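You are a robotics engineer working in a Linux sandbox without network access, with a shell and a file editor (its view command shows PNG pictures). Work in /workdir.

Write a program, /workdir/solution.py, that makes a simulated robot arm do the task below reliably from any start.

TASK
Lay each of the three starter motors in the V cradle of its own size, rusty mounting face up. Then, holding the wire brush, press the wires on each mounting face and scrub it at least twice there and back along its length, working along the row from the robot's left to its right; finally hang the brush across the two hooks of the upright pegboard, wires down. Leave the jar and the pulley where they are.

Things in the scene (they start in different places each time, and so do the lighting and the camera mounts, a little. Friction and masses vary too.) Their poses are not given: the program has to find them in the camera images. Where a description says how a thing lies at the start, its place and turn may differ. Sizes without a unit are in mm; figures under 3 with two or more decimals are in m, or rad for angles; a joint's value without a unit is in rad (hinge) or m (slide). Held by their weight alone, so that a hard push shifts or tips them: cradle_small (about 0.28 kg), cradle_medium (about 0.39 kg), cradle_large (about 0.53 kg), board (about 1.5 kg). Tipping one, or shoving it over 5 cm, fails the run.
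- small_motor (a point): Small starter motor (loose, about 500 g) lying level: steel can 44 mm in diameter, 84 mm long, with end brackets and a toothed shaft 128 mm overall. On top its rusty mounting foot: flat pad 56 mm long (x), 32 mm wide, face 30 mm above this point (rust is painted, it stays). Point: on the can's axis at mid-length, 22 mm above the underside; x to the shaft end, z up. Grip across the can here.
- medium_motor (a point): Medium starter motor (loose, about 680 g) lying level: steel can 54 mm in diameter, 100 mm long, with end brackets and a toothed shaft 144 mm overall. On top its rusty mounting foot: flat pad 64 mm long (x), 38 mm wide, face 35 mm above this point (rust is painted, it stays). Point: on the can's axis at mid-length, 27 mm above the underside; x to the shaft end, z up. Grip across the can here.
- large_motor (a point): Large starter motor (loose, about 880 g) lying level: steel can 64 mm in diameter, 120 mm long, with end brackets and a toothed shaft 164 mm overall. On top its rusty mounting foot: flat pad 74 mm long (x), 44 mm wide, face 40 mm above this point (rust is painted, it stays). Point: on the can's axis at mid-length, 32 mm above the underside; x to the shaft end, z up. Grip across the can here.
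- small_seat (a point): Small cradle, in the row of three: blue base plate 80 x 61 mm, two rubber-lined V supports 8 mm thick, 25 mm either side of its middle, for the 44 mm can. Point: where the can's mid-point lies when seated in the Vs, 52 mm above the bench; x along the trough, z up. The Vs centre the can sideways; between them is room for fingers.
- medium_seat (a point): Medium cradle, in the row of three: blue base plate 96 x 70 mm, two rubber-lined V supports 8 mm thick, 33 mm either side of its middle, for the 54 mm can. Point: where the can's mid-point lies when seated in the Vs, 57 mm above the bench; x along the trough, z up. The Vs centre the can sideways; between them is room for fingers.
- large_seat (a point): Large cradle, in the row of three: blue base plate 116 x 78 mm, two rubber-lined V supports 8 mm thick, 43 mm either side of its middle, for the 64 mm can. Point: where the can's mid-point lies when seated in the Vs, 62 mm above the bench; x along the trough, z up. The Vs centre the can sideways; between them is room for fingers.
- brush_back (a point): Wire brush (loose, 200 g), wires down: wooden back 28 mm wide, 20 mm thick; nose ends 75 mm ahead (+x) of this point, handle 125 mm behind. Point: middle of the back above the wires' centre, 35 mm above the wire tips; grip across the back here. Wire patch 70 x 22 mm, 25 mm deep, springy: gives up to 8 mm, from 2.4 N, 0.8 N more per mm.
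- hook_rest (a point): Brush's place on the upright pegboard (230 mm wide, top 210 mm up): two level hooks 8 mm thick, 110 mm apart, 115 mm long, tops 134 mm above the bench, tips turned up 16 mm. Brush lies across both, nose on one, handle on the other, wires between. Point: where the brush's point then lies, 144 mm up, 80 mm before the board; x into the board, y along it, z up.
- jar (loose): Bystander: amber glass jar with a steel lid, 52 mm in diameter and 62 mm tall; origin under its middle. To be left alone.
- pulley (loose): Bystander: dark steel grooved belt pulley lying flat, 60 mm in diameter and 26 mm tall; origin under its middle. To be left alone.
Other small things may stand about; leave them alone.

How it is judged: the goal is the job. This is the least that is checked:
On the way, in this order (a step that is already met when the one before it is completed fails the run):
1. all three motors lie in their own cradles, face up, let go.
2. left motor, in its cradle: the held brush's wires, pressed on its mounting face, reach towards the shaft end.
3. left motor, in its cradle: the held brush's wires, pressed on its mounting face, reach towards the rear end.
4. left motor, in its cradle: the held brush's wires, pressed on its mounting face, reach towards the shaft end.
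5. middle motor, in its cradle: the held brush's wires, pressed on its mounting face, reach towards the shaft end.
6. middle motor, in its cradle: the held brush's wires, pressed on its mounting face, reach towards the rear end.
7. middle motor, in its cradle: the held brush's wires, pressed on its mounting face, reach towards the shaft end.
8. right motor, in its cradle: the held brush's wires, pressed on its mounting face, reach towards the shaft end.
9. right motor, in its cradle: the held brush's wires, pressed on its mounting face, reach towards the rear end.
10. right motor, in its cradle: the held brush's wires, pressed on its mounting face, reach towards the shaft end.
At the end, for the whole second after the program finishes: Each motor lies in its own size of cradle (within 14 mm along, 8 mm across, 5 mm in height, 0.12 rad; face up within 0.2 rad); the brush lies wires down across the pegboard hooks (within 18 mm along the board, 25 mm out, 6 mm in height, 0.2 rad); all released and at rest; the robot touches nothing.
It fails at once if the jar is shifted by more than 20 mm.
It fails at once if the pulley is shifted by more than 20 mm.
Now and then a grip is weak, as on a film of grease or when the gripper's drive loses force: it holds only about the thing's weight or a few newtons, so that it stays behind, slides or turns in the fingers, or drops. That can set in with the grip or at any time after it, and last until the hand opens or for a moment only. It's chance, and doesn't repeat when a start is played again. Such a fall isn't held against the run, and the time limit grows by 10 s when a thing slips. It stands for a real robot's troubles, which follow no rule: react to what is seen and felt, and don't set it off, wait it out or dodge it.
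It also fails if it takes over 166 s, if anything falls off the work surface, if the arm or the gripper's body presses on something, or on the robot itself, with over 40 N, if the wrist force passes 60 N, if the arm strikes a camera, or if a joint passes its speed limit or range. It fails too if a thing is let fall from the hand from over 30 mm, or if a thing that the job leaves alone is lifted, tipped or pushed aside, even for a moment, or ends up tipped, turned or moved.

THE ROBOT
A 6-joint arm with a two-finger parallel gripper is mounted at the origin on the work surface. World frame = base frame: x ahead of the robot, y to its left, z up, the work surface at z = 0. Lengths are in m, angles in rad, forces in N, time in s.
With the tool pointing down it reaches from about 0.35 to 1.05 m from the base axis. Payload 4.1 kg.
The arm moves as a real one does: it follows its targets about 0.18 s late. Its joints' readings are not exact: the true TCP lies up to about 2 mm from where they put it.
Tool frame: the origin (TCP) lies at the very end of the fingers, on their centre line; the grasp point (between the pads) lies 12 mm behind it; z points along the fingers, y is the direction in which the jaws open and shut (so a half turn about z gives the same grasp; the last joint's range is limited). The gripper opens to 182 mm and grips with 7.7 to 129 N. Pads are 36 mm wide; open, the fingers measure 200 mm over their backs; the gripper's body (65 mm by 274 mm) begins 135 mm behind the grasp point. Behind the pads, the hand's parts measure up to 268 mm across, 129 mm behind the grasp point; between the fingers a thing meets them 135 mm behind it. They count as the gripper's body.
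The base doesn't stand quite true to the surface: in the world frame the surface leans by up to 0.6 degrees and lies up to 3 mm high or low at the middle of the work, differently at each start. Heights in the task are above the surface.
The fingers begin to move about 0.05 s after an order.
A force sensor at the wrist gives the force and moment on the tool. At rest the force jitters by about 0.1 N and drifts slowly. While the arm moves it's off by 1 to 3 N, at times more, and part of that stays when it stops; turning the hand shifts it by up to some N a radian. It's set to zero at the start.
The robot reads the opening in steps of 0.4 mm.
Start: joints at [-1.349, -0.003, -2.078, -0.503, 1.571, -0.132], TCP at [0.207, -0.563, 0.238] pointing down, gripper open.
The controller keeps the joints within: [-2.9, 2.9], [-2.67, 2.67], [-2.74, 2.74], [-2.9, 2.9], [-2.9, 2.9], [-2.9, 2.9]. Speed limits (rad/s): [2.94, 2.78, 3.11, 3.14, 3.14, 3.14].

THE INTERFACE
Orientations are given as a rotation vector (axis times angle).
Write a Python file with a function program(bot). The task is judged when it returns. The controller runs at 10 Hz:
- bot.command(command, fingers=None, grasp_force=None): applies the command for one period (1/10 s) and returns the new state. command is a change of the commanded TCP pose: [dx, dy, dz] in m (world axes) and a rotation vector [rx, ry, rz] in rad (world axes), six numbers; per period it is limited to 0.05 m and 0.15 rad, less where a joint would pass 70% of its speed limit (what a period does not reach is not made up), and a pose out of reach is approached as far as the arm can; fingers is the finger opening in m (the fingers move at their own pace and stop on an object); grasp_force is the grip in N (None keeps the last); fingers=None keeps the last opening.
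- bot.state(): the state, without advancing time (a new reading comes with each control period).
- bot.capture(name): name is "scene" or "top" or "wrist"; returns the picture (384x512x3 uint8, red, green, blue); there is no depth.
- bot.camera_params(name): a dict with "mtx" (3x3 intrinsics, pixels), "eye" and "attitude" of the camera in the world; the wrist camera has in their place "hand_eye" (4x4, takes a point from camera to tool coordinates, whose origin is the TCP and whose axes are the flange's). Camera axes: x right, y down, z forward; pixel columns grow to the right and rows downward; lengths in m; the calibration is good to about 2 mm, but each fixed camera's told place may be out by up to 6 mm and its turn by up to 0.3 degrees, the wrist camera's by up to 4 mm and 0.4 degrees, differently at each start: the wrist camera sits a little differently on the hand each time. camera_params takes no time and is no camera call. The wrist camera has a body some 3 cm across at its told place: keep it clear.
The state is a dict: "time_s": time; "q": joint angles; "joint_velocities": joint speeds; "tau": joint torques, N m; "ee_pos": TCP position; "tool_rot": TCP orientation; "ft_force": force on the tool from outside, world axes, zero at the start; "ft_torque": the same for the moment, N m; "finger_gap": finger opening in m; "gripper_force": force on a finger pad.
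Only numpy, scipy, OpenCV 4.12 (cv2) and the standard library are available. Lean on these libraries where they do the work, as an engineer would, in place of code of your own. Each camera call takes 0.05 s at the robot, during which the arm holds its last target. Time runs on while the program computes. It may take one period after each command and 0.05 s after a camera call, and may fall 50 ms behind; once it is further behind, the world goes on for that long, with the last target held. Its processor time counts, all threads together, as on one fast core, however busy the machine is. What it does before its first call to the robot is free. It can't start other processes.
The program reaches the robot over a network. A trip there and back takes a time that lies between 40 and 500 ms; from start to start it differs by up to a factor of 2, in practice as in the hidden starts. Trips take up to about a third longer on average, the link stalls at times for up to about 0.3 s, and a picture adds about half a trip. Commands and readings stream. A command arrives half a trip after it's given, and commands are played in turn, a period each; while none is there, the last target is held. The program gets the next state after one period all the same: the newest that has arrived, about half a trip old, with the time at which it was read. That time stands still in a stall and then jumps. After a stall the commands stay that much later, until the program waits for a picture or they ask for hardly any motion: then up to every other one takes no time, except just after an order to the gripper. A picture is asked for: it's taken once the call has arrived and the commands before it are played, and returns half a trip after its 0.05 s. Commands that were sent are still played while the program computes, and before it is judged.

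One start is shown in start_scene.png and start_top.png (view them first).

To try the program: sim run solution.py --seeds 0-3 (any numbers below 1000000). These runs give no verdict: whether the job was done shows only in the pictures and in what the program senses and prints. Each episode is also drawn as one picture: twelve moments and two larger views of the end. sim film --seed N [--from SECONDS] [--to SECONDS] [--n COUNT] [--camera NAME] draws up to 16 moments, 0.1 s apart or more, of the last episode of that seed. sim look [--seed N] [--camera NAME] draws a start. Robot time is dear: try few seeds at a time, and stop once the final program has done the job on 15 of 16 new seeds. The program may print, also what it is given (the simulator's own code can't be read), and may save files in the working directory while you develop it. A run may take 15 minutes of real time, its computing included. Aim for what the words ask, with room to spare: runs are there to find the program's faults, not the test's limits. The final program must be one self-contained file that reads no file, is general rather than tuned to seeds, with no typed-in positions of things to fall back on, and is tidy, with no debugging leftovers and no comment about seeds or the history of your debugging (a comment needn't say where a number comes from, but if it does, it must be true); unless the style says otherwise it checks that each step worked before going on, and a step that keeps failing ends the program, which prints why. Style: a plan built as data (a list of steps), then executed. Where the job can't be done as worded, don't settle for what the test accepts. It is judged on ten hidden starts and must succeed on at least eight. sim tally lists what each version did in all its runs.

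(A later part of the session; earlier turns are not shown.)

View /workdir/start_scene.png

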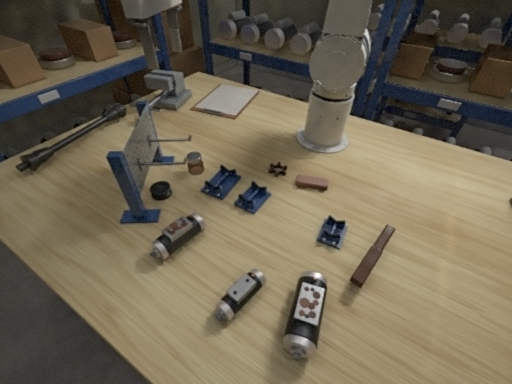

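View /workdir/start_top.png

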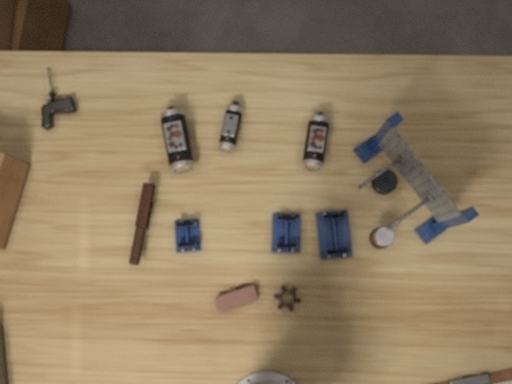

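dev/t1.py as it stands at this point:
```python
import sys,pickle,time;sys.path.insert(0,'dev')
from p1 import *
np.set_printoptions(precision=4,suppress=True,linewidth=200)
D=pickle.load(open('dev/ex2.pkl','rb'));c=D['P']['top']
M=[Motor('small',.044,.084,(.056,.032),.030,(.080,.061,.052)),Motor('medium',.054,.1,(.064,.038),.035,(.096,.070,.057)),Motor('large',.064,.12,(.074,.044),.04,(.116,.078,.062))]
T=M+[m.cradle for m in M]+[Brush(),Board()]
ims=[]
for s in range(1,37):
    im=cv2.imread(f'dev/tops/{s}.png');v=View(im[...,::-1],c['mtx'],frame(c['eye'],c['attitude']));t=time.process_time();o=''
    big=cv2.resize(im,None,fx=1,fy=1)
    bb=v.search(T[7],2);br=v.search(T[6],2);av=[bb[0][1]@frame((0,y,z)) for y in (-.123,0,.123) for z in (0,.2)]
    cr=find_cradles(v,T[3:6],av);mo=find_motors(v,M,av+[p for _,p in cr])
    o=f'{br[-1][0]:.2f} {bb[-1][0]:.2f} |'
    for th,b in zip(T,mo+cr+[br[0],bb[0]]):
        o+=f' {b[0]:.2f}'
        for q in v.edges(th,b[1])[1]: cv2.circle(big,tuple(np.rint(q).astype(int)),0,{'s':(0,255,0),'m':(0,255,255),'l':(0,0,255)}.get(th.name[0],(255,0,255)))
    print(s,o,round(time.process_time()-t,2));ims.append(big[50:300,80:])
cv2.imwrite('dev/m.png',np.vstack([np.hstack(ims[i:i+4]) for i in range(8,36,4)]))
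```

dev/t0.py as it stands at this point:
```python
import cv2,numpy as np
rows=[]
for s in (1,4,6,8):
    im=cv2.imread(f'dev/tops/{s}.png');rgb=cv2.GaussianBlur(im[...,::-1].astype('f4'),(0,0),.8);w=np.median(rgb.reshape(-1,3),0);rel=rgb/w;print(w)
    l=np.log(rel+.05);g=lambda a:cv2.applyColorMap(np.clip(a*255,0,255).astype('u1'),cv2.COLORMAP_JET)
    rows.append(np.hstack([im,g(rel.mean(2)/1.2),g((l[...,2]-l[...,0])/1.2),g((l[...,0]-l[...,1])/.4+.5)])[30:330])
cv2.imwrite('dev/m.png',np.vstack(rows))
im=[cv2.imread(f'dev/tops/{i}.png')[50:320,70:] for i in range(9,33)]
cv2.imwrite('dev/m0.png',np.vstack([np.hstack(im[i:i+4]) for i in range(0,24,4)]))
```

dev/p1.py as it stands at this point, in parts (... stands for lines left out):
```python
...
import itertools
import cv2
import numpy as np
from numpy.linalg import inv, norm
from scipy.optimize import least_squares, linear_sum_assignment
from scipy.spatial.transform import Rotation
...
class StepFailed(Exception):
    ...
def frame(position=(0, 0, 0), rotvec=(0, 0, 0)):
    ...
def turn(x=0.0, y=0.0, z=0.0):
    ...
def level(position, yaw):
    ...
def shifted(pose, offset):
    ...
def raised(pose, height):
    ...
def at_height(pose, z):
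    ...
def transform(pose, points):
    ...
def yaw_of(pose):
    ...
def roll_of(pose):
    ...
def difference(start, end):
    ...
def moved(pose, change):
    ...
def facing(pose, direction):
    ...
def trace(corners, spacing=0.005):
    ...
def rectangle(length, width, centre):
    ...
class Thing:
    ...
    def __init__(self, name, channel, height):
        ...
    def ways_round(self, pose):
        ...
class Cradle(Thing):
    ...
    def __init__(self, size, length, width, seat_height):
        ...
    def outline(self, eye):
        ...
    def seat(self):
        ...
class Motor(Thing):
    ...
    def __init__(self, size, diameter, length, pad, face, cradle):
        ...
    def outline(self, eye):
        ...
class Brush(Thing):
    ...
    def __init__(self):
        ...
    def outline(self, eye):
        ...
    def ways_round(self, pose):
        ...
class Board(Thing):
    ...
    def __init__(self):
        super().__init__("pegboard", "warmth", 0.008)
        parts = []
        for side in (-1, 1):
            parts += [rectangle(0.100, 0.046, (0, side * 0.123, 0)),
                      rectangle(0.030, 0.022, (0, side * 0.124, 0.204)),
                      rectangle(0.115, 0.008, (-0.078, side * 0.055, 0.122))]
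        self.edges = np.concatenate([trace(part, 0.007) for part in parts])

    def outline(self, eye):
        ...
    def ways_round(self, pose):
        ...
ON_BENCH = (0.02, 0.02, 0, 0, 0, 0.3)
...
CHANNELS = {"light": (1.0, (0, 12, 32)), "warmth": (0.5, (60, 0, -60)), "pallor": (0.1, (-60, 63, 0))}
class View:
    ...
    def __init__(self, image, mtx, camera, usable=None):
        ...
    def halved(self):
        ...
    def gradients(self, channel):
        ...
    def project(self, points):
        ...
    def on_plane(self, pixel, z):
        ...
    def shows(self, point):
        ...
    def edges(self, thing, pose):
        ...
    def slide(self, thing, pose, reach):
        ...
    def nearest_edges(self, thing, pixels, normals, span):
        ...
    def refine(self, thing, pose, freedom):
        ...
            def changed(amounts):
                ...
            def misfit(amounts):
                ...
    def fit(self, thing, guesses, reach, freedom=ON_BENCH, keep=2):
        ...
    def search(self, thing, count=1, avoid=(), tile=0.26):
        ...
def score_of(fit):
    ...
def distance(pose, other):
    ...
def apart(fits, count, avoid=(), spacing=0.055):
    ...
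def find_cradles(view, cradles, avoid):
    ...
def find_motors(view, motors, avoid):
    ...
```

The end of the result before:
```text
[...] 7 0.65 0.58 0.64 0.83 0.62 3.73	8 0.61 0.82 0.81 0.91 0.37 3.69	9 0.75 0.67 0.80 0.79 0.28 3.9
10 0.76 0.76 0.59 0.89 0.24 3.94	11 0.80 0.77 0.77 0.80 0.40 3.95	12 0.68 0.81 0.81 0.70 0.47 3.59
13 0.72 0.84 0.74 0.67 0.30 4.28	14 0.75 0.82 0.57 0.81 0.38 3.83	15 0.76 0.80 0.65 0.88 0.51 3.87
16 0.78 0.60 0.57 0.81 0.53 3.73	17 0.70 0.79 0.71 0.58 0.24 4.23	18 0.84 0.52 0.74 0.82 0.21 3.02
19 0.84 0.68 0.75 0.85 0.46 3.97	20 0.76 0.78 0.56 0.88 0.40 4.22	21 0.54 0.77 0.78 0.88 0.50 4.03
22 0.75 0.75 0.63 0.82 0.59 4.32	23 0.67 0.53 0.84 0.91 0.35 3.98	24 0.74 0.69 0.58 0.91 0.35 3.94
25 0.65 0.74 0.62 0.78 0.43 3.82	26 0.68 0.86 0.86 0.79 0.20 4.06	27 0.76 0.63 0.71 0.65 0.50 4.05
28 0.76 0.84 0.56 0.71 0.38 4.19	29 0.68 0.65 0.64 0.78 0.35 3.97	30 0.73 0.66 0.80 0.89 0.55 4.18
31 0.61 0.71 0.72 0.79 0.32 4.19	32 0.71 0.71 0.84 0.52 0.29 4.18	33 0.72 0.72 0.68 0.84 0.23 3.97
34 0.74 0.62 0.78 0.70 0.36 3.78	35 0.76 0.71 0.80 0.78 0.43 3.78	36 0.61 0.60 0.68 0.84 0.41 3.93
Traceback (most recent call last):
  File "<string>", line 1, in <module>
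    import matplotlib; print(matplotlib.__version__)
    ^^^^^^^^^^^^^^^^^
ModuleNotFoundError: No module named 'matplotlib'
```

```bash
cd /workdir; python3 - <<'E'
import pickle,numpy as np,cv2
log,views=pickle.load(open('dev/ex3.pkl','rb'))
f=lambda a,k=1:' '.join(f'{x*k:.1f}' for x in a)
for T,s in log:
    t=s['time_s']
    if 12.9<t<15.5 or 18<t<24 or 28.9<t<30.3 or 36<t<38.2 or 45.3<t<52.3: print(f'{t:.2f}',f'{T[2,3]*1e3:.1f}','|',f(s['ee_pos']-T[:3,3],1e3),'|',f(s['ft_force']),'|',f(s['ft_torque'][:2],100),'|',f([s['finger_gap']*1e3,s['gripper_force']]))
im=[cv2.resize(v[0][20:270,130:400,::-1],None,fx=1.85,fy=1.85,interpolation=cv2.INTER_CUBIC) for v in views];im+=[im[0]*0]
cv2.imwrite('dev/m.png',np.vstack([np.hstack(im[i:i+4]) for i in (0,4,8)]))
E
```

View /workdir/dev/m.png

```text
12.99 10.0 | -0.3 1.3 14.1 | 0.7 -0.2 -0.4 | -0.2 1.7 | 69.0 0.0
13.09 10.0 | -0.8 1.2 6.1 | 0.8 -1.0 -0.3 | 0.4 2.3 | 69.0 0.0
13.19 10.0 | -0.9 1.1 2.0 | 0.3 -1.0 -0.2 | 1.0 0.1 | 69.0 0.0
13.28 10.0 | -0.6 1.2 1.2 | 0.8 -0.9 0.3 | -0.5 2.7 | 69.0 0.0
13.39 10.0 | -0.1 1.4 1.5 | 0.8 -0.8 0.2 | 0.2 1.3 | 69.0 0.0
13.49 10.0 | -0.1 1.4 1.5 | 0.7 -0.7 0.3 | -0.3 1.4 | 58.8 0.0
13.51 10.0 | -0.1 1.4 1.5 | 0.8 -0.9 0.3 | -0.6 1.0 | 55.5 0.0
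13.51 10.0 | -0.1 1.4 1.5 | 0.8 -0.9 0.3 | -0.6 1.0 | 55.5 0.0
13.79 10.0 | 0.5 0.1 1.5 | -2.9 1.5 9.2 | 48.9 96.9 | 43.8 30.0
13.88 10.0 | 0.6 -0.0 1.5 | -3.0 1.1 8.8 | 36.7 98.3 | 43.8 30.0
13.99 10.0 | 0.6 -0.0 1.5 | -2.6 1.1 8.5 | 40.8 97.1 | 43.8 30.0
14.09 10.0 | 0.6 -0.0 1.5 | -3.1 1.1 8.5 | 42.2 96.6 | 43.8 30.0
14.19 10.0 | 0.6 -0.0 1.5 | -2.7 1.2 8.6 | 42.5 96.0 | 43.8 30.0
14.29 13.1 | 0.6 -0.0 -1.6 | -2.5 0.9 8.4 | 41.9 96.8 | 43.8 30.0
14.39 21.4 | 0.6 -0.0 -9.9 | -2.9 1.2 8.3 | 41.4 95.8 | 43.8 30.0
14.49 33.3 | 0.6 -0.1 -21.8 | 1.0 -0.8 -5.0 | -11.5 -9.2 | 43.8 30.0
14.59 47.5 | -1.7 -0.7 -33.3 | 0.6 -0.6 -7.2 | 3.5 5.6 | 43.8 30.0
14.69 62.5 | -2.8 -1.0 -37.9 | 0.4 -0.4 -5.7 | 3.5 -1.8 | 43.8 30.0
14.78 76.7 | -3.6 -1.2 -39.2 | 1.1 -0.6 -4.8 | 2.0 -2.7 | 43.8 30.0
14.88 88.6 | -5.2 -1.6 -37.1 | -0.3 -1.0 -5.2 | -2.0 6.4 | 43.8 30.0
14.98 96.9 | -5.3 -1.6 -31.1 | 0.8 -0.5 -4.7 | -0.3 -0.9 | 43.8 30.0
15.09 100.0 | -4.4 -1.4 -19.7 | -0.0 -1.0 -4.2 | -0.8 4.7 | 43.8 30.0
15.19 100.0 | -1.4 0.8 -8.4 | 0.2 -0.7 -3.8 | 1.4 -3.2 | 43.8 30.0
15.29 100.0 | 2.4 5.8 -1.9 | 1.4 -0.2 -3.4 | 4.5 -5.3 | 43.8 30.0
15.39 100.0 | 6.4 11.9 0.2 | 0.5 -0.2 -4.6 | 5.6 7.9 | 43.8 30.0
15.48 100.0 | 13.0 19.3 2.8 | 2.0 0.8 -3.2 | 11.3 -17.3 | 43.8 30.0
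18.06 83.5 | 1.0 -0.6 17.6 | 0.3 -0.6 -3.9 | -1.7 10.0 | 43.8 30.0
18.06 74.0 | 1.0 -0.6 27.1 | 0.3 -0.6 -3.9 | -1.7 10.0 | 43.8 30.0
18.29 64.5 | 0.8 -0.8 25.5 | 0.3 -0.0 -5.3 | 3.4 4.9 | 43.8 30.0
18.39 56.1 | 0.2 -0.5 26.9 | 0.4 0.0 -4.0 | -0.3 3.6 | 43.8 30.0
18.49 50.2 | 0.8 -0.8 25.5 | 0.9 -0.9 -4.1 | -1.2 -1.0 | 43.8 30.0
18.59 48.0 | 0.4 -0.6 18.5 | 0.3 -0.5 -4.7 | 0.1 1.6 | 43.8 30.0
18.69 48.0 | -0.3 -0.3 9.9 | 1.4 -0.6 -5.4 | -0.3 0.3 | 43.8 30.0
18.79 48.0 | -0.8 0.0 3.6 | 0.6 -0.7 -4.9 | -0.1 2.5 | 43.8 15.0
18.89 48.0 | -0.7 -0.0 0.9 | 0.5 -0.4 -4.6 | 0.7 3.9 | 43.8 15.0
18.99 48.0 | -0.1 -0.4 0.9 | 0.6 -0.7 -4.7 | -0.3 0.3 | 43.8 15.0
19.09 48.0 | 0.4 -0.6 1.2 | 0.6 -0.7 -4.3 | 0.9 0.9 | 43.8 15.0
19.19 48.0 | 0.4 -0.6 1.3 | 0.6 -0.7 -4.6 | -1.0 0.9 | 43.8 15.0
19.29 47.5 | 0.5 -0.6 1.8 | 0.7 -0.9 -4.5 | -0.9 2.1 | 43.8 15.0
19.39 47.0 | 0.5 -0.6 2.3 | 0.6 -0.7 -4.8 | 0.2 1.2 | 43.8 15.0
19.49 46.5 | 0.2 -0.8 2.5 | 0.8 -0.3 -4.2 | 2.1 -0.4 | 43.8 15.0
19.59 46.0 | 0.3 -1.4 2.6 | 0.7 -0.3 -4.5 | -2.4 3.4 | 43.8 15.0
19.69 45.5 | 0.3 -1.4 2.5 | 0.7 -0.6 -4.5 | -0.1 1.9 | 43.8 15.0
19.79 45.0 | -0.4 -1.1 2.1 | 0.6 -0.4 -4.2 | 1.8 4.3 | 43.8 15.0
19.89 44.5 | -0.7 -0.9 1.9 | 0.3 -0.6 -4.2 | -0.0 3.3 | 43.8 15.0
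19.99 44.0 | -0.5 -1.0 2.1 | 0.8 -0.5 -4.2 | 0.9 2.1 | 43.8 15.0
20.08 43.5 | -0.3 -1.1 2.2 | 0.6 -0.5 -4.3 | 0.4 1.3 | 43.8 15.0
20.19 43.0 | -0.2 -1.2 2.3 | 0.6 -0.8 -4.3 | 0.7 1.2 | 43.8 15.0
20.29 42.5 | -0.0 -1.3 2.3 | 0.6 -0.4 -4.6 | 0.6 1.6 | 43.8 15.0
20.39 42.0 | 0.1 -1.3 2.4 | 0.5 -0.6 -4.6 | 0.4 1.0 | 43.8 15.0
20.48 41.5 | 0.2 -1.4 2.6 | 0.8 -0.5 -4.4 | -0.2 1.3 | 43.8 15.0
20.59 41.0 | 0.1 -1.3 2.4 | 0.8 -0.7 -4.6 | -2.3 -0.7 | 43.8 15.0
20.69 40.5 | 0.1 -1.3 2.6 | -3.4 2.2 8.6 | 72.9 110.7 | 43.8 15.0
20.79 40.0 | 0.4 -1.5 3.0 | -4.6 2.2 12.8 | 71.8 144.6 | 43.8 15.0
20.89 39.5 | 0.8 -1.7 3.4 | -6.0 3.0 18.2 | 85.3 185.2 | 43.8 15.0
20.98 39.0 | 1.2 -1.9 3.7 | -5.2 4.3 19.5 | 116.7 171.2 | 43.8 15.0
21.09 38.5 | 1.4 -1.7 3.7 | -5.3 3.5 18.1 | 105.8 166.0 | 43.8 15.0
21.19 38.0 | 1.6 -1.6 3.8 | -5.0 4.2 18.0 | 121.7 156.8 | 43.8 15.0
21.29 37.5 | 1.8 -1.5 3.8 | -4.5 5.2 17.9 | 133.0 148.6 | 43.8 15.0
21.39 37.0 | 2.0 -1.5 3.9 | -4.4 5.2 18.4 | 144.0 139.8 | 43.8 15.0
21.49 36.5 | 2.2 -1.5 4.0 | -3.9 5.3 17.9 | 150.9 133.3 | 43.8 15.0
21.51 36.0 | 2.2 -1.5 4.5 | -3.8 5.5 18.0 | 151.8 132.3 | 43.8 15.0
21.51 35.5 | 2.2 -1.5 5.0 | -3.8 5.5 18.0 | 151.8 132.3 | 43.8 15.0
21.79 35.0 | 2.6 -1.4 4.3 | -3.2 6.1 18.2 | 169.7 111.2 | 43.8 15.0
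21.89 34.5 | 2.6 -1.4 4.7 | -0.1 4.5 18.7 | 129.7 28.8 | 43.8 15.0
21.99 34.0 | 2.6 -1.3 5.1 | -0.5 6.6 18.7 | 182.0 37.9 | 43.8 15.0
22.09 33.5 | 2.6 -1.1 5.1 | -0.8 6.6 18.9 | 182.5 46.0 | 43.8 15.0
22.19 33.0 | 2.6 -0.7 5.0 | -0.2 7.4 18.5 | 214.8 39.2 | 43.8 15.0
22.28 32.5 | 2.6 -0.5 5.0 | -0.4 7.4 19.5 | 211.5 37.1 | 43.8 15.0
22.39 32.0 | 2.8 -0.6 5.2 | -3.5 8.4 25.3 | 248.8 121.0 | 43.8 15.0
22.49 32.0 | 3.0 -0.7 4.9 | -5.4 9.9 29.3 | 299.9 163.3 | 43.8 15.0
22.59 32.0 | 3.3 -0.9 4.7 | -5.7 8.9 31.0 | 281.7 164.8 | 43.8 15.0
22.69 32.0 | 3.5 -0.9 4.3 | -4.9 10.2 31.3 | 311.5 145.9 | 43.8 15.0
22.79 32.0 | 3.7 -0.9 3.9 | -3.0 10.9 30.9 | 334.2 92.7 | 43.8 15.0
22.89 32.0 | 3.8 -0.9 3.6 | -3.3 10.5 32.4 | 321.1 107.4 | 43.8 15.0
22.99 32.0 | 3.9 -0.9 3.6 | -3.4 10.9 32.1 | 330.2 108.8 | 43.8 15.0
23.07 32.0 | 3.9 -0.9 3.6 | -4.0 11.3 32.9 | 338.8 129.5 | 43.8 15.0
23.07 32.0 | 3.9 -0.9 3.6 | -4.0 11.3 32.9 | 338.8 129.5 | 43.8 15.0
23.29 32.0 | 1.8 -0.1 1.6 | 0.9 -0.6 -0.0 | 0.1 1.7 | 78.1 0.0
23.39 32.0 | 1.8 -0.1 1.6 | 0.9 -0.4 0.0 | 0.1 1.6 | 79.9 0.0
23.49 32.0 | 1.5 -0.6 1.6 | 0.7 -0.4 0.0 | -2.7 2.8 | 79.9 0.0
23.59 39.3 | 0.8 -0.7 -6.1 | 0.6 -0.6 0.0 | 0.3 1.8 | 79.9 0.0
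23.69 57.4 | 0.4 -0.7 -24.5 | 0.4 -0.8 0.0 | 0.0 0.9 | 79.9 0.0
23.71 81.0 | 0.3 -0.7 -48.1 | 0.8 -0.9 0.1 | -1.3 1.0 | 79.9 0.0
23.71 104.6 | 0.3 -0.7 -71.7 | 0.8 -0.9 0.1 | -1.3 1.0 | 79.9 0.0
23.99 122.7 | -7.2 3.0 -81.1 | 1.0 -0.7 0.1 | -0.8 -2.8 | 79.9 0.0
28.98 15.0 | 0.1 -0.5 2.6 | 0.5 -0.4 -0.7 | 1.0 1.0 | 78.8 0.0
29.08 15.0 | 0.2 -0.5 1.3 | 0.9 -0.5 -0.0 | -0.4 1.4 | 78.8 0.0
29.18 15.0 | 0.6 -0.5 1.5 | 0.5 -0.5 -0.2 | 0.1 0.9 | 72.3 0.0
29.27 15.0 | 0.7 -0.8 1.6 | -0.3 -9.9 0.4 | -186.5 16.3 | 53.7 18.6
29.38 15.0 | 0.6 -0.6 1.6 | 1.0 0.8 -0.1 | 40.4 -13.0 | 53.7 20.0
29.48 15.0 | 0.6 -0.6 1.6 | 1.6 0.8 -0.4 | 38.6 -20.3 | 53.7 20.0
29.58 15.0 | 0.7 -0.6 1.5 | -3.7 0.3 10.4 | 27.5 121.0 | 53.7 20.0
29.68 15.0 | 0.8 -0.7 1.5 | -4.2 -0.1 10.9 | 17.2 132.5 | 53.7 20.0
29.78 15.0 | 0.8 -0.7 1.5 | -4.1 0.0 11.2 | 18.7 134.7 | 53.7 20.0
29.88 15.0 | 0.8 -0.7 1.5 | -3.9 -0.1 11.2 | 20.2 134.0 | 53.7 20.0
29.98 15.0 | 0.8 -0.7 1.5 | -3.8 0.2 11.1 | 19.7 134.7 | 53.7 20.0
30.08 15.0 | 0.7 -0.7 1.4 | 1.2 -0.4 0.7 | 2.7 -8.9 | 60.6 0.0
30.18 15.0 | 0.5 -0.7 1.0 | 0.9 -0.5 -0.2 | -1.8 -2.1 | 82.1 0.0
30.28 15.0 | 0.4 -0.7 0.8 | 0.7 -0.6 -0.1 | -0.1 -0.2 | 89.1 0.0
36.06 89.3 | -6.3 0.5 -34.8 | 0.4 -0.7 -6.0 | 0.8 5.1 | 53.7 20.0
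36.16 97.1 | -6.1 0.5 -29.2 | 0.5 0.5 -4.9 | 1.0 -1.9 | 53.7 20.0
36.26 100.0 | -5.4 0.5 -19.8 | -0.1 -0.2 -4.7 | -0.9 0.6 | 53.7 20.0
36.36 100.0 | -3.7 0.4 -9.4 | 0.4 -0.3 -4.8 | 0.2 1.0 | 53.7 20.0
36.45 100.0 | -1.6 0.4 -3.0 | 1.4 -0.7 -4.4 | 0.3 -5.0 | 53.7 20.0
36.56 100.0 | -0.8 0.3 -0.6 | 0.7 -0.5 -5.0 | 0.2 -2.9 | 53.7 20.0
36.66 100.0 | -1.0 0.3 -0.7 | 0.5 -0.5 -5.4 | 1.1 0.4 | 54.0 7.7
36.76 100.0 | -0.8 0.3 -0.5 | 0.2 -0.5 -5.4 | -0.5 0.1 | 54.0 7.7
36.86 100.0 | -0.5 0.3 -0.3 | 0.5 -0.4 -5.6 | -0.4 -2.4 | 54.0 7.7
36.96 100.0 | -0.4 0.3 -0.2 | 0.5 -0.3 -5.8 | -0.7 -0.8 | 54.0 7.7
37.06 100.0 | -0.2 0.3 0.2 | 0.2 -0.3 -5.3 | -1.1 0.5 | 54.0 7.7
37.16 100.0 | 0.0 0.3 0.7 | 0.1 -0.5 -5.4 | -0.2 -0.1 | 54.0 7.7
37.26 100.0 | 0.1 0.3 0.9 | 0.4 -0.5 -5.5 | 0.2 -0.3 | 54.0 7.7
37.36 100.0 | 0.1 0.3 0.9 | 0.4 -0.7 -5.4 | 0.2 0.4 | 54.0 7.7
37.46 100.0 | 0.1 0.2 0.9 | 0.2 -0.2 -5.6 | 4.7 1.3 | 54.0 7.7
37.56 100.0 | 0.1 -0.3 0.9 | 0.3 -0.4 -5.4 | 1.1 1.3 | 54.0 7.7
37.66 100.0 | 0.1 -0.3 0.9 | 0.3 -0.5 -5.3 | 0.9 0.9 | 54.0 7.7
37.76 100.0 | 3.1 3.7 0.8 | 0.3 -0.4 -5.3 | 2.0 1.5 | 54.0 7.7
37.86 100.0 | 6.2 11.7 1.0 | 0.4 -0.5 -5.8 | 0.9 -0.0 | 54.0 7.7
37.96 100.0 | 9.9 23.7 3.1 | 0.1 2.2 -5.6 | 35.4 6.1 | 54.0 7.7
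38.06 100.0 | 11.8 30.7 4.9 | 0.6 0.6 0.8 | 12.9 -6.3 | 63.9 0.0
38.16 100.0 | 9.6 31.6 3.2 | 0.5 -0.2 -0.5 | 2.8 -0.4 | 86.9 0.0
45.34 23.0 | 0.5 -0.1 1.0 | 1.9 -0.2 1.9 | 17.1 -34.5 | 27.7 39.9
45.45 28.0 | -0.0 -0.4 -4.3 | 1.8 -0.0 2.4 | 18.2 -36.7 | 27.7 39.9
45.55 33.0 | -0.4 -0.7 -9.5 | 1.6 -0.5 2.4 | 15.1 -32.7 | 27.7 39.9
45.65 33.0 | -0.8 -0.9 -8.3 | 1.9 -0.0 0.8 | 14.3 -34.9 | 27.7 39.9
45.75 33.0 | -1.9 -1.5 -4.6 | 0.8 -0.9 -1.9 | 0.4 0.5 | 27.7 39.9
45.85 33.0 | -1.4 -1.2 -1.1 | 1.0 -0.6 -1.5 | -1.4 -2.0 | 27.7 39.9
45.94 33.0 | -1.6 -1.3 -0.4 | 0.7 -0.7 -1.8 | 1.4 -1.3 | 27.7 39.9
46.05 33.0 | -2.0 -1.5 -0.7 | 1.0 -0.6 -2.0 | -0.4 0.9 | 27.7 39.9
46.14 32.5 | -2.2 -1.6 -0.4 | 1.0 -0.6 -2.0 | 0.7 0.6 | 27.7 39.9
46.25 32.0 | -2.3 -1.7 0.1 | 1.3 -0.7 -1.9 | 0.1 0.4 | 27.7 39.9
46.35 31.5 | -2.3 -1.7 0.6 | 1.2 -0.8 -1.8 | 0.3 0.7 | 27.7 39.9
46.44 31.0 | -1.6 -1.3 1.5 | 1.0 -0.5 -2.0 | -0.8 1.1 | 27.7 39.9
46.55 30.5 | -0.6 -0.8 2.6 | 0.8 -0.6 -1.6 | 0.8 -0.3 | 27.7 39.9
46.65 30.0 | -0.6 -0.8 2.8 | 0.6 -0.6 -2.1 | -3.2 6.0 | 27.7 39.9
46.75 29.5 | -0.2 -0.5 2.7 | 1.1 -0.9 -1.8 | -0.0 1.0 | 27.7 39.9
46.85 29.0 | -0.2 -0.5 2.2 | 1.1 -0.7 -2.0 | 0.5 1.0 | 27.7 39.9
46.95 28.5 | -0.1 -0.4 2.0 | 0.9 -0.7 -1.9 | 0.8 0.9 | 27.7 39.9
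47.04 28.0 | 0.1 -0.4 2.0 | 0.9 -1.0 -1.9 | 0.2 2.4 | 27.7 39.9
47.14 27.5 | 0.2 -0.3 2.1 | 0.4 -1.0 -1.9 | 0.5 0.9 | 27.7 39.9
47.25 27.0 | 0.4 -0.2 2.1 | 0.4 -0.8 -1.9 | -0.6 0.9 | 27.7 39.9
47.35 26.5 | 0.5 -0.1 2.2 | 0.5 -0.6 -1.9 | 0.8 1.0 | 27.7 39.9
47.45 26.0 | 0.6 -0.1 2.3 | 0.8 -0.6 -1.6 | -0.6 1.9 | 27.7 39.9
47.55 25.5 | 0.7 -0.0 2.3 | 0.6 -0.7 -1.8 | -0.3 2.2 | 27.7 39.9
47.65 25.0 | 0.8 0.0 2.4 | 0.8 -0.6 -1.9 | 0.1 0.3 | 27.7 39.9
47.75 24.5 | 0.9 0.1 2.4 | 0.7 -1.1 -1.7 | -0.2 1.1 | 27.7 39.9
47.85 24.0 | 1.0 0.1 2.5 | 0.5 -1.0 -1.8 | 0.1 1.7 | 27.7 39.9
47.95 23.5 | 1.1 0.2 2.5 | 0.6 -1.1 -1.8 | -0.7 2.2 | 27.7 39.9
48.05 23.0 | 1.1 0.2 2.6 | 0.9 -1.2 -1.6 | -0.4 1.9 | 27.7 39.9
48.15 22.5 | 1.2 0.3 2.6 | 0.9 -0.9 -1.8 | 0.4 1.5 | 27.7 39.9
48.24 22.0 | 1.4 0.4 2.8 | 0.0 -1.0 1.5 | -9.9 24.1 | 27.7 39.9
48.35 21.5 | 1.5 0.4 2.9 | 0.0 -1.0 1.8 | -10.2 28.9 | 27.7 39.9
48.44 21.0 | 1.5 0.5 2.9 | -0.3 -1.3 2.1 | -11.3 33.1 | 27.7 39.9
48.55 20.5 | 1.6 0.5 2.9 | -0.3 -1.3 2.5 | -12.0 34.9 | 27.7 39.9
48.65 20.0 | 1.7 0.5 2.9 | -0.4 -1.3 2.9 | -13.9 40.0 | 27.7 39.9
48.75 19.5 | 1.5 0.4 2.9 | 2.2 -0.4 3.4 | 17.4 -36.9 | 27.7 39.9
48.85 19.0 | 0.9 0.1 2.6 | 2.3 0.1 3.7 | 18.8 -43.6 | 27.7 39.9
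48.95 18.5 | 0.7 -0.0 2.4 | 2.5 0.1 4.4 | 23.4 -49.9 | 27.7 39.9
49.05 18.5 | 0.6 -0.1 1.8 | 1.9 0.8 5.0 | 45.6 -41.6 | 27.7 39.9
49.14 18.5 | 0.5 -0.3 1.3 | 1.9 0.9 5.3 | 50.2 -41.3 | 27.7 39.9
49.25 18.5 | 0.4 -0.4 1.0 | 2.2 0.8 5.7 | 47.3 -41.8 | 27.7 39.9
49.35 18.5 | 0.4 -0.4 0.9 | 1.9 0.7 5.5 | 45.8 -37.7 | 27.7 39.9
49.45 18.5 | 0.4 -0.4 0.9 | 1.9 0.6 5.6 | 43.3 -37.0 | 27.7 39.9
49.55 18.5 | -3.5 -0.8 0.9 | 1.8 0.8 5.5 | 43.2 -36.5 | 27.7 39.9
49.65 18.5 | -11.8 -2.2 0.8 | -0.4 1.1 5.9 | 59.4 28.0 | 27.7 39.9
49.75 18.5 | -20.2 -4.6 -0.5 | -0.4 1.3 6.6 | 62.1 6.4 | 27.7 39.9
49.85 18.5 | -20.0 -5.5 -1.4 | -2.8 -1.1 7.9 | -3.9 74.0 | 27.7 39.9
49.95 18.5 | -10.3 -4.3 -1.4 | -0.7 -1.0 7.3 | -4.8 56.3 | 27.7 39.9
50.04 18.5 | 0.8 -2.9 -1.2 | -0.4 -1.0 7.0 | -2.8 50.6 | 27.7 39.9
50.15 18.5 | 10.0 -1.9 -1.2 | -1.4 -0.4 7.0 | 9.3 41.9 | 27.7 39.9
50.24 18.5 | 19.1 -0.8 -1.2 | 3.2 2.0 7.3 | 73.4 -78.2 | 27.7 39.9
50.35 18.5 | 24.3 -1.9 -1.7 | 4.7 0.6 9.7 | 48.2 -110.2 | 27.7 39.9
50.45 18.5 | 25.6 -4.1 -1.7 | 4.7 -0.6 10.6 | 27.7 -118.4 | 27.7 39.9
50.55 18.5 | 22.7 -4.9 -1.6 | 4.4 -0.4 10.6 | 21.2 -115.4 | 27.7 39.9
50.65 18.5 | 16.6 -5.6 -1.6 | 3.8 -0.2 10.6 | 20.4 -112.6 | 27.7 39.9
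50.75 18.5 | 8.0 -6.5 -1.6 | 4.1 -0.0 11.1 | 22.2 -112.1 | 27.7 39.9
50.84 18.5 | -1.1 -7.5 -1.6 | 3.8 -0.2 11.3 | 19.6 -110.9 | 27.7 39.9
50.95 18.5 | -9.6 -8.4 -1.6 | 3.9 -0.3 11.2 | 18.0 -104.1 | 27.7 39.9
51.05 18.5 | -18.5 -9.4 -1.5 | -3.2 -3.5 9.3 | -62.7 87.1 | 27.7 39.9
51.15 18.5 | -24.2 -8.4 -1.4 | -2.9 -1.9 7.1 | -29.3 69.3 | 27.7 39.9
51.25 18.5 | -24.9 -6.9 -1.3 | -2.4 -0.9 6.9 | -6.1 67.1 | 27.7 39.9
51.35 18.5 | -21.7 -6.0 -1.3 | -2.2 -0.8 7.2 | -3.9 64.0 | 27.7 39.9
51.45 18.5 | -15.6 -5.3 -1.3 | -1.4 -0.5 6.5 | -3.2 59.6 | 27.7 39.9
51.55 18.5 | -5.3 -4.1 -1.3 | -1.6 -0.7 7.2 | -1.7 60.3 | 27.7 39.9
51.65 18.5 | 6.8 -2.7 -1.3 | -1.4 -0.7 6.8 | -0.8 55.3 | 27.7 39.9
51.75 18.5 | 15.5 -1.7 -1.3 | -1.1 -0.5 7.0 | 3.6 40.7 | 27.7 39.9
51.85 18.5 | 17.4 -2.4 -1.8 | 4.5 0.9 11.8 | 52.7 -129.2 | 27.7 39.9
51.95 25.2 | 12.3 -5.1 -8.4 | 3.9 0.9 11.3 | 47.0 -111.4 | 27.7 39.9
52.05 42.6 | 7.2 -6.9 -25.4 | 2.1 -0.5 5.4 | 14.0 -72.1 | 27.7 39.9
52.14 66.3 | 5.2 -7.1 -45.1 | 2.3 -0.1 2.5 | 23.0 -60.1 | 27.7 39.9
52.25 92.2 | 1.1 -9.0 -60.8 | 0.4 -0.2 -3.4 | 1.6 -2.2 | 27.7 39.9
```

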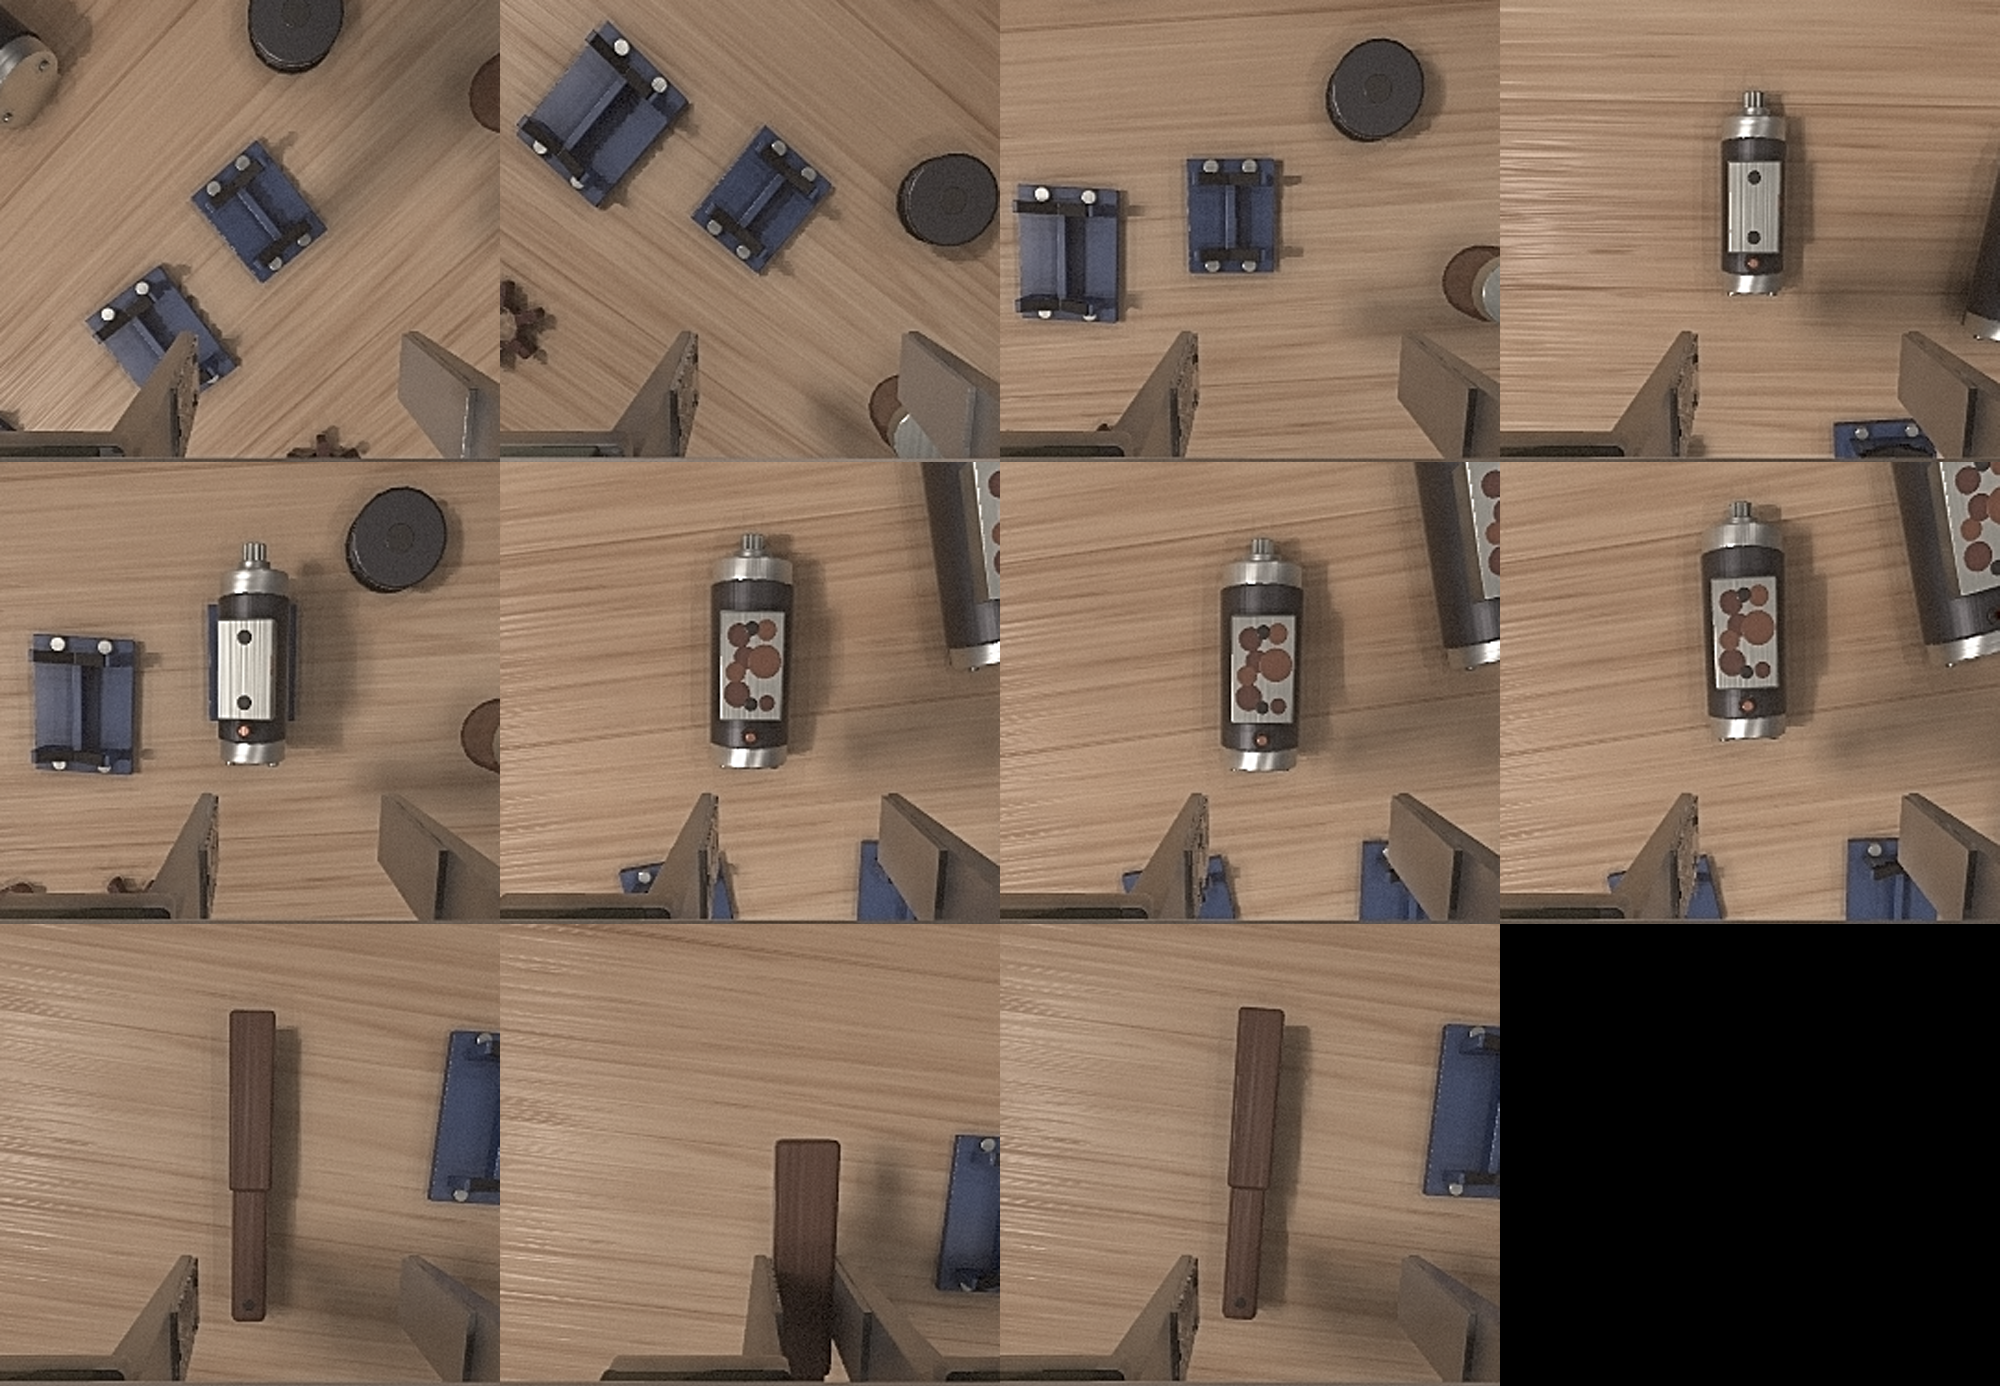

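```bash
cd /workdir; for s in $(seq 37 100); do f=$(sim look --seed $s --camera top | awk '{print $2}'); mv $f dev/tops/$s.png; done
sed -i 's/(0, side \* 0.124, 0.204)/(0, side * 0.126, 0.204)/' dev/p1.py
cat > dev/t3.py <<'E'
import sys,pickle,time;sys.path.insert(0,'dev')
from p1 import *
from multiprocessing import Pool
np.set_printoptions(precision=0,suppress=True,linewidth=200)
D=pickle.load(open('dev/ex2.pkl','rb'));c=D['P']['top']
M=[Motor('small',.044,.084,(.056,.032),.030,(.080,.061,.052)),Motor('medium',.054,.1,(.064,.038),.035,(.096,.070,.057)),Motor('large',.064,.12,(.074,.044),.04,(.116,.078,.062))]
T=M+[m.cradle for m in M]+[Brush(),Board()]
def one(s):
    im=cv2.imread(f'dev/tops/{s}.png');v=View(im[...,::-1].copy(),c['mtx'],frame(c['eye'],c['attitude']))
    bb=v.search(T[7]);br=v.search(T[6]);av=[bb[0][1]@frame((0,y,z)) for y in (-.123,0,.123) for z in (0,.2)]
    cr=find_cradles(v,T[3:6],av);mo=find_motors(v,M,av+[p for _,p in cr]);F=mo+cr+br+bb
    for th,b in zip(T,F):
        for q in v.edges(th,b[1])[1]: cv2.circle(im,tuple(np.rint(q).astype(int)),1,{'s':(0,255,0),'m':(0,255,255),'l':(0,0,255)}.get(th.name[0],(255,0,255)),-1)
    return F,cv2.resize(im[50:300,80:],None,fx=.58,fy=.58,interpolation=cv2.INTER_AREA)
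R=Pool(4).map(one,range(1,101));pickle.dump([r[0] for r in R],open('dev/layouts.pkl','wb'))
for s,(F,_) in enumerate(R,1):
    P=[facing(f[1],np.array([1,0])) for f in F];B=F[7][1]
    tip=transform(B,[-.138,.055,.14]);post=transform(B,[0,.126,.2])
    cr=min(P[3:6],key=lambda p:p[1,3]);mo=min(P[:3],key=lambda p:p[1,3])
    a,b,d=transform(inv(cr),tip)[:2],transform(inv(mo),tip)[:2],transform(inv(mo),post)[:2]
    if norm(a)<.09 or norm(b)<.09 or abs(d[1])<.16 and abs(d[0])<.06 or min(f[0] for f in F[:3])<.48: print(s,'tip/cradle',a*1e3,'tip/motor',b*1e3,'post/motor',d*1e3,[round(float(f[0]),2) for f in F])
ims=[r[1] for r in R[36:]];cv2.imwrite('dev/m.png',np.vstack([np.hstack(ims[i:i+8]) for i in range(0,64,8)]))
E
OMP_NUM_THREADS=1 python3 dev/t3.py
```

View /workdir/dev/m.png

```text
21 tip/cradle [148.  12.] tip/motor [-123. -119.] post/motor [  27. -160.] [0.54, 0.77, 0.78, 0.51, 0.82, 0.67, 0.88, 0.49]
23 tip/cradle [ 12. -27.] tip/motor [-124. -185.] post/motor [  25. -228.] [0.67, 0.53, 0.84, 0.57, 0.53, 0.47, 0.91, 0.35]
32 tip/cradle [156. -48.] tip/motor [ -7. -78.] post/motor [ 120. -166.] [0.71, 0.71, 0.84, 0.91, 0.82, 0.84, 0.52, 0.28]
35 tip/cradle [200. -20.] tip/motor [-50. -38.] post/motor [  81. -121.] [0.76, 0.71, 0.8, 0.65, 0.66, 0.66, 0.78, 0.42]
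42 tip/cradle [116. -78.] tip/motor [-88. -86.] post/motor [  57. -142.] [0.77, 0.74, 0.57, 0.74, 0.65, 0.52, 0.67, 0.33]
44 tip/cradle [133. -21.] tip/motor [-136.  -87.] post/motor [   5. -151.] [0.74, 0.6, 0.77, 0.49, 0.63, 0.49, 0.83, 0.39]
46 tip/cradle [ 27. -56.] tip/motor [-118.  -96.] post/motor [  35. -122.] [0.8, 0.87, 0.64, 0.51, 0.64, 0.58, 0.88, 0.24]
55 tip/cradle [137. -33.] tip/motor [-47. -43.] post/motor [  92. -112.] [0.74, 0.64, 0.71, 0.6, 0.54, 0.58, 0.64, 0.24]
57 tip/cradle [49. -1.] tip/motor [-178.  -65.] post/motor [ -29. -111.] [0.61, 0.87, 0.68, 0.66, 0.67, 0.71, 0.82, 0.34]
67 tip/cradle [167. -24.] tip/motor [ 10. -80.] post/motor [ 159. -122.] [0.8, 0.61, 0.7, 0.52, 0.53, 0.56, 0.8, 0.32]
69 tip/cradle [ 86. -64.] tip/motor [-192.  -83.] post/motor [ -51. -148.] [0.78, 0.65, 0.66, 0.66, 0.61, 0.6, 0.81, 0.36]
74 tip/cradle [ 55. -59.] tip/motor [-126.  -87.] post/motor [  15. -152.] [0.65, 0.77, 0.68, 0.83, 0.59, 0.68, 0.83, 0.52]
78 tip/cradle [170.   2.] tip/motor [-124.  -64.] post/motor [  23. -113.] [0.73, 0.6, 0.63, 0.7, 0.73, 0.85, 0.49, 0.29]
90 tip/cradle [109. -38.] tip/motor [ -94. -123.] post/motor [  58. -154.] [0.72, 0.8, 0.81, 0.83, 0.78, 0.72, 0.79, 0.35]
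```

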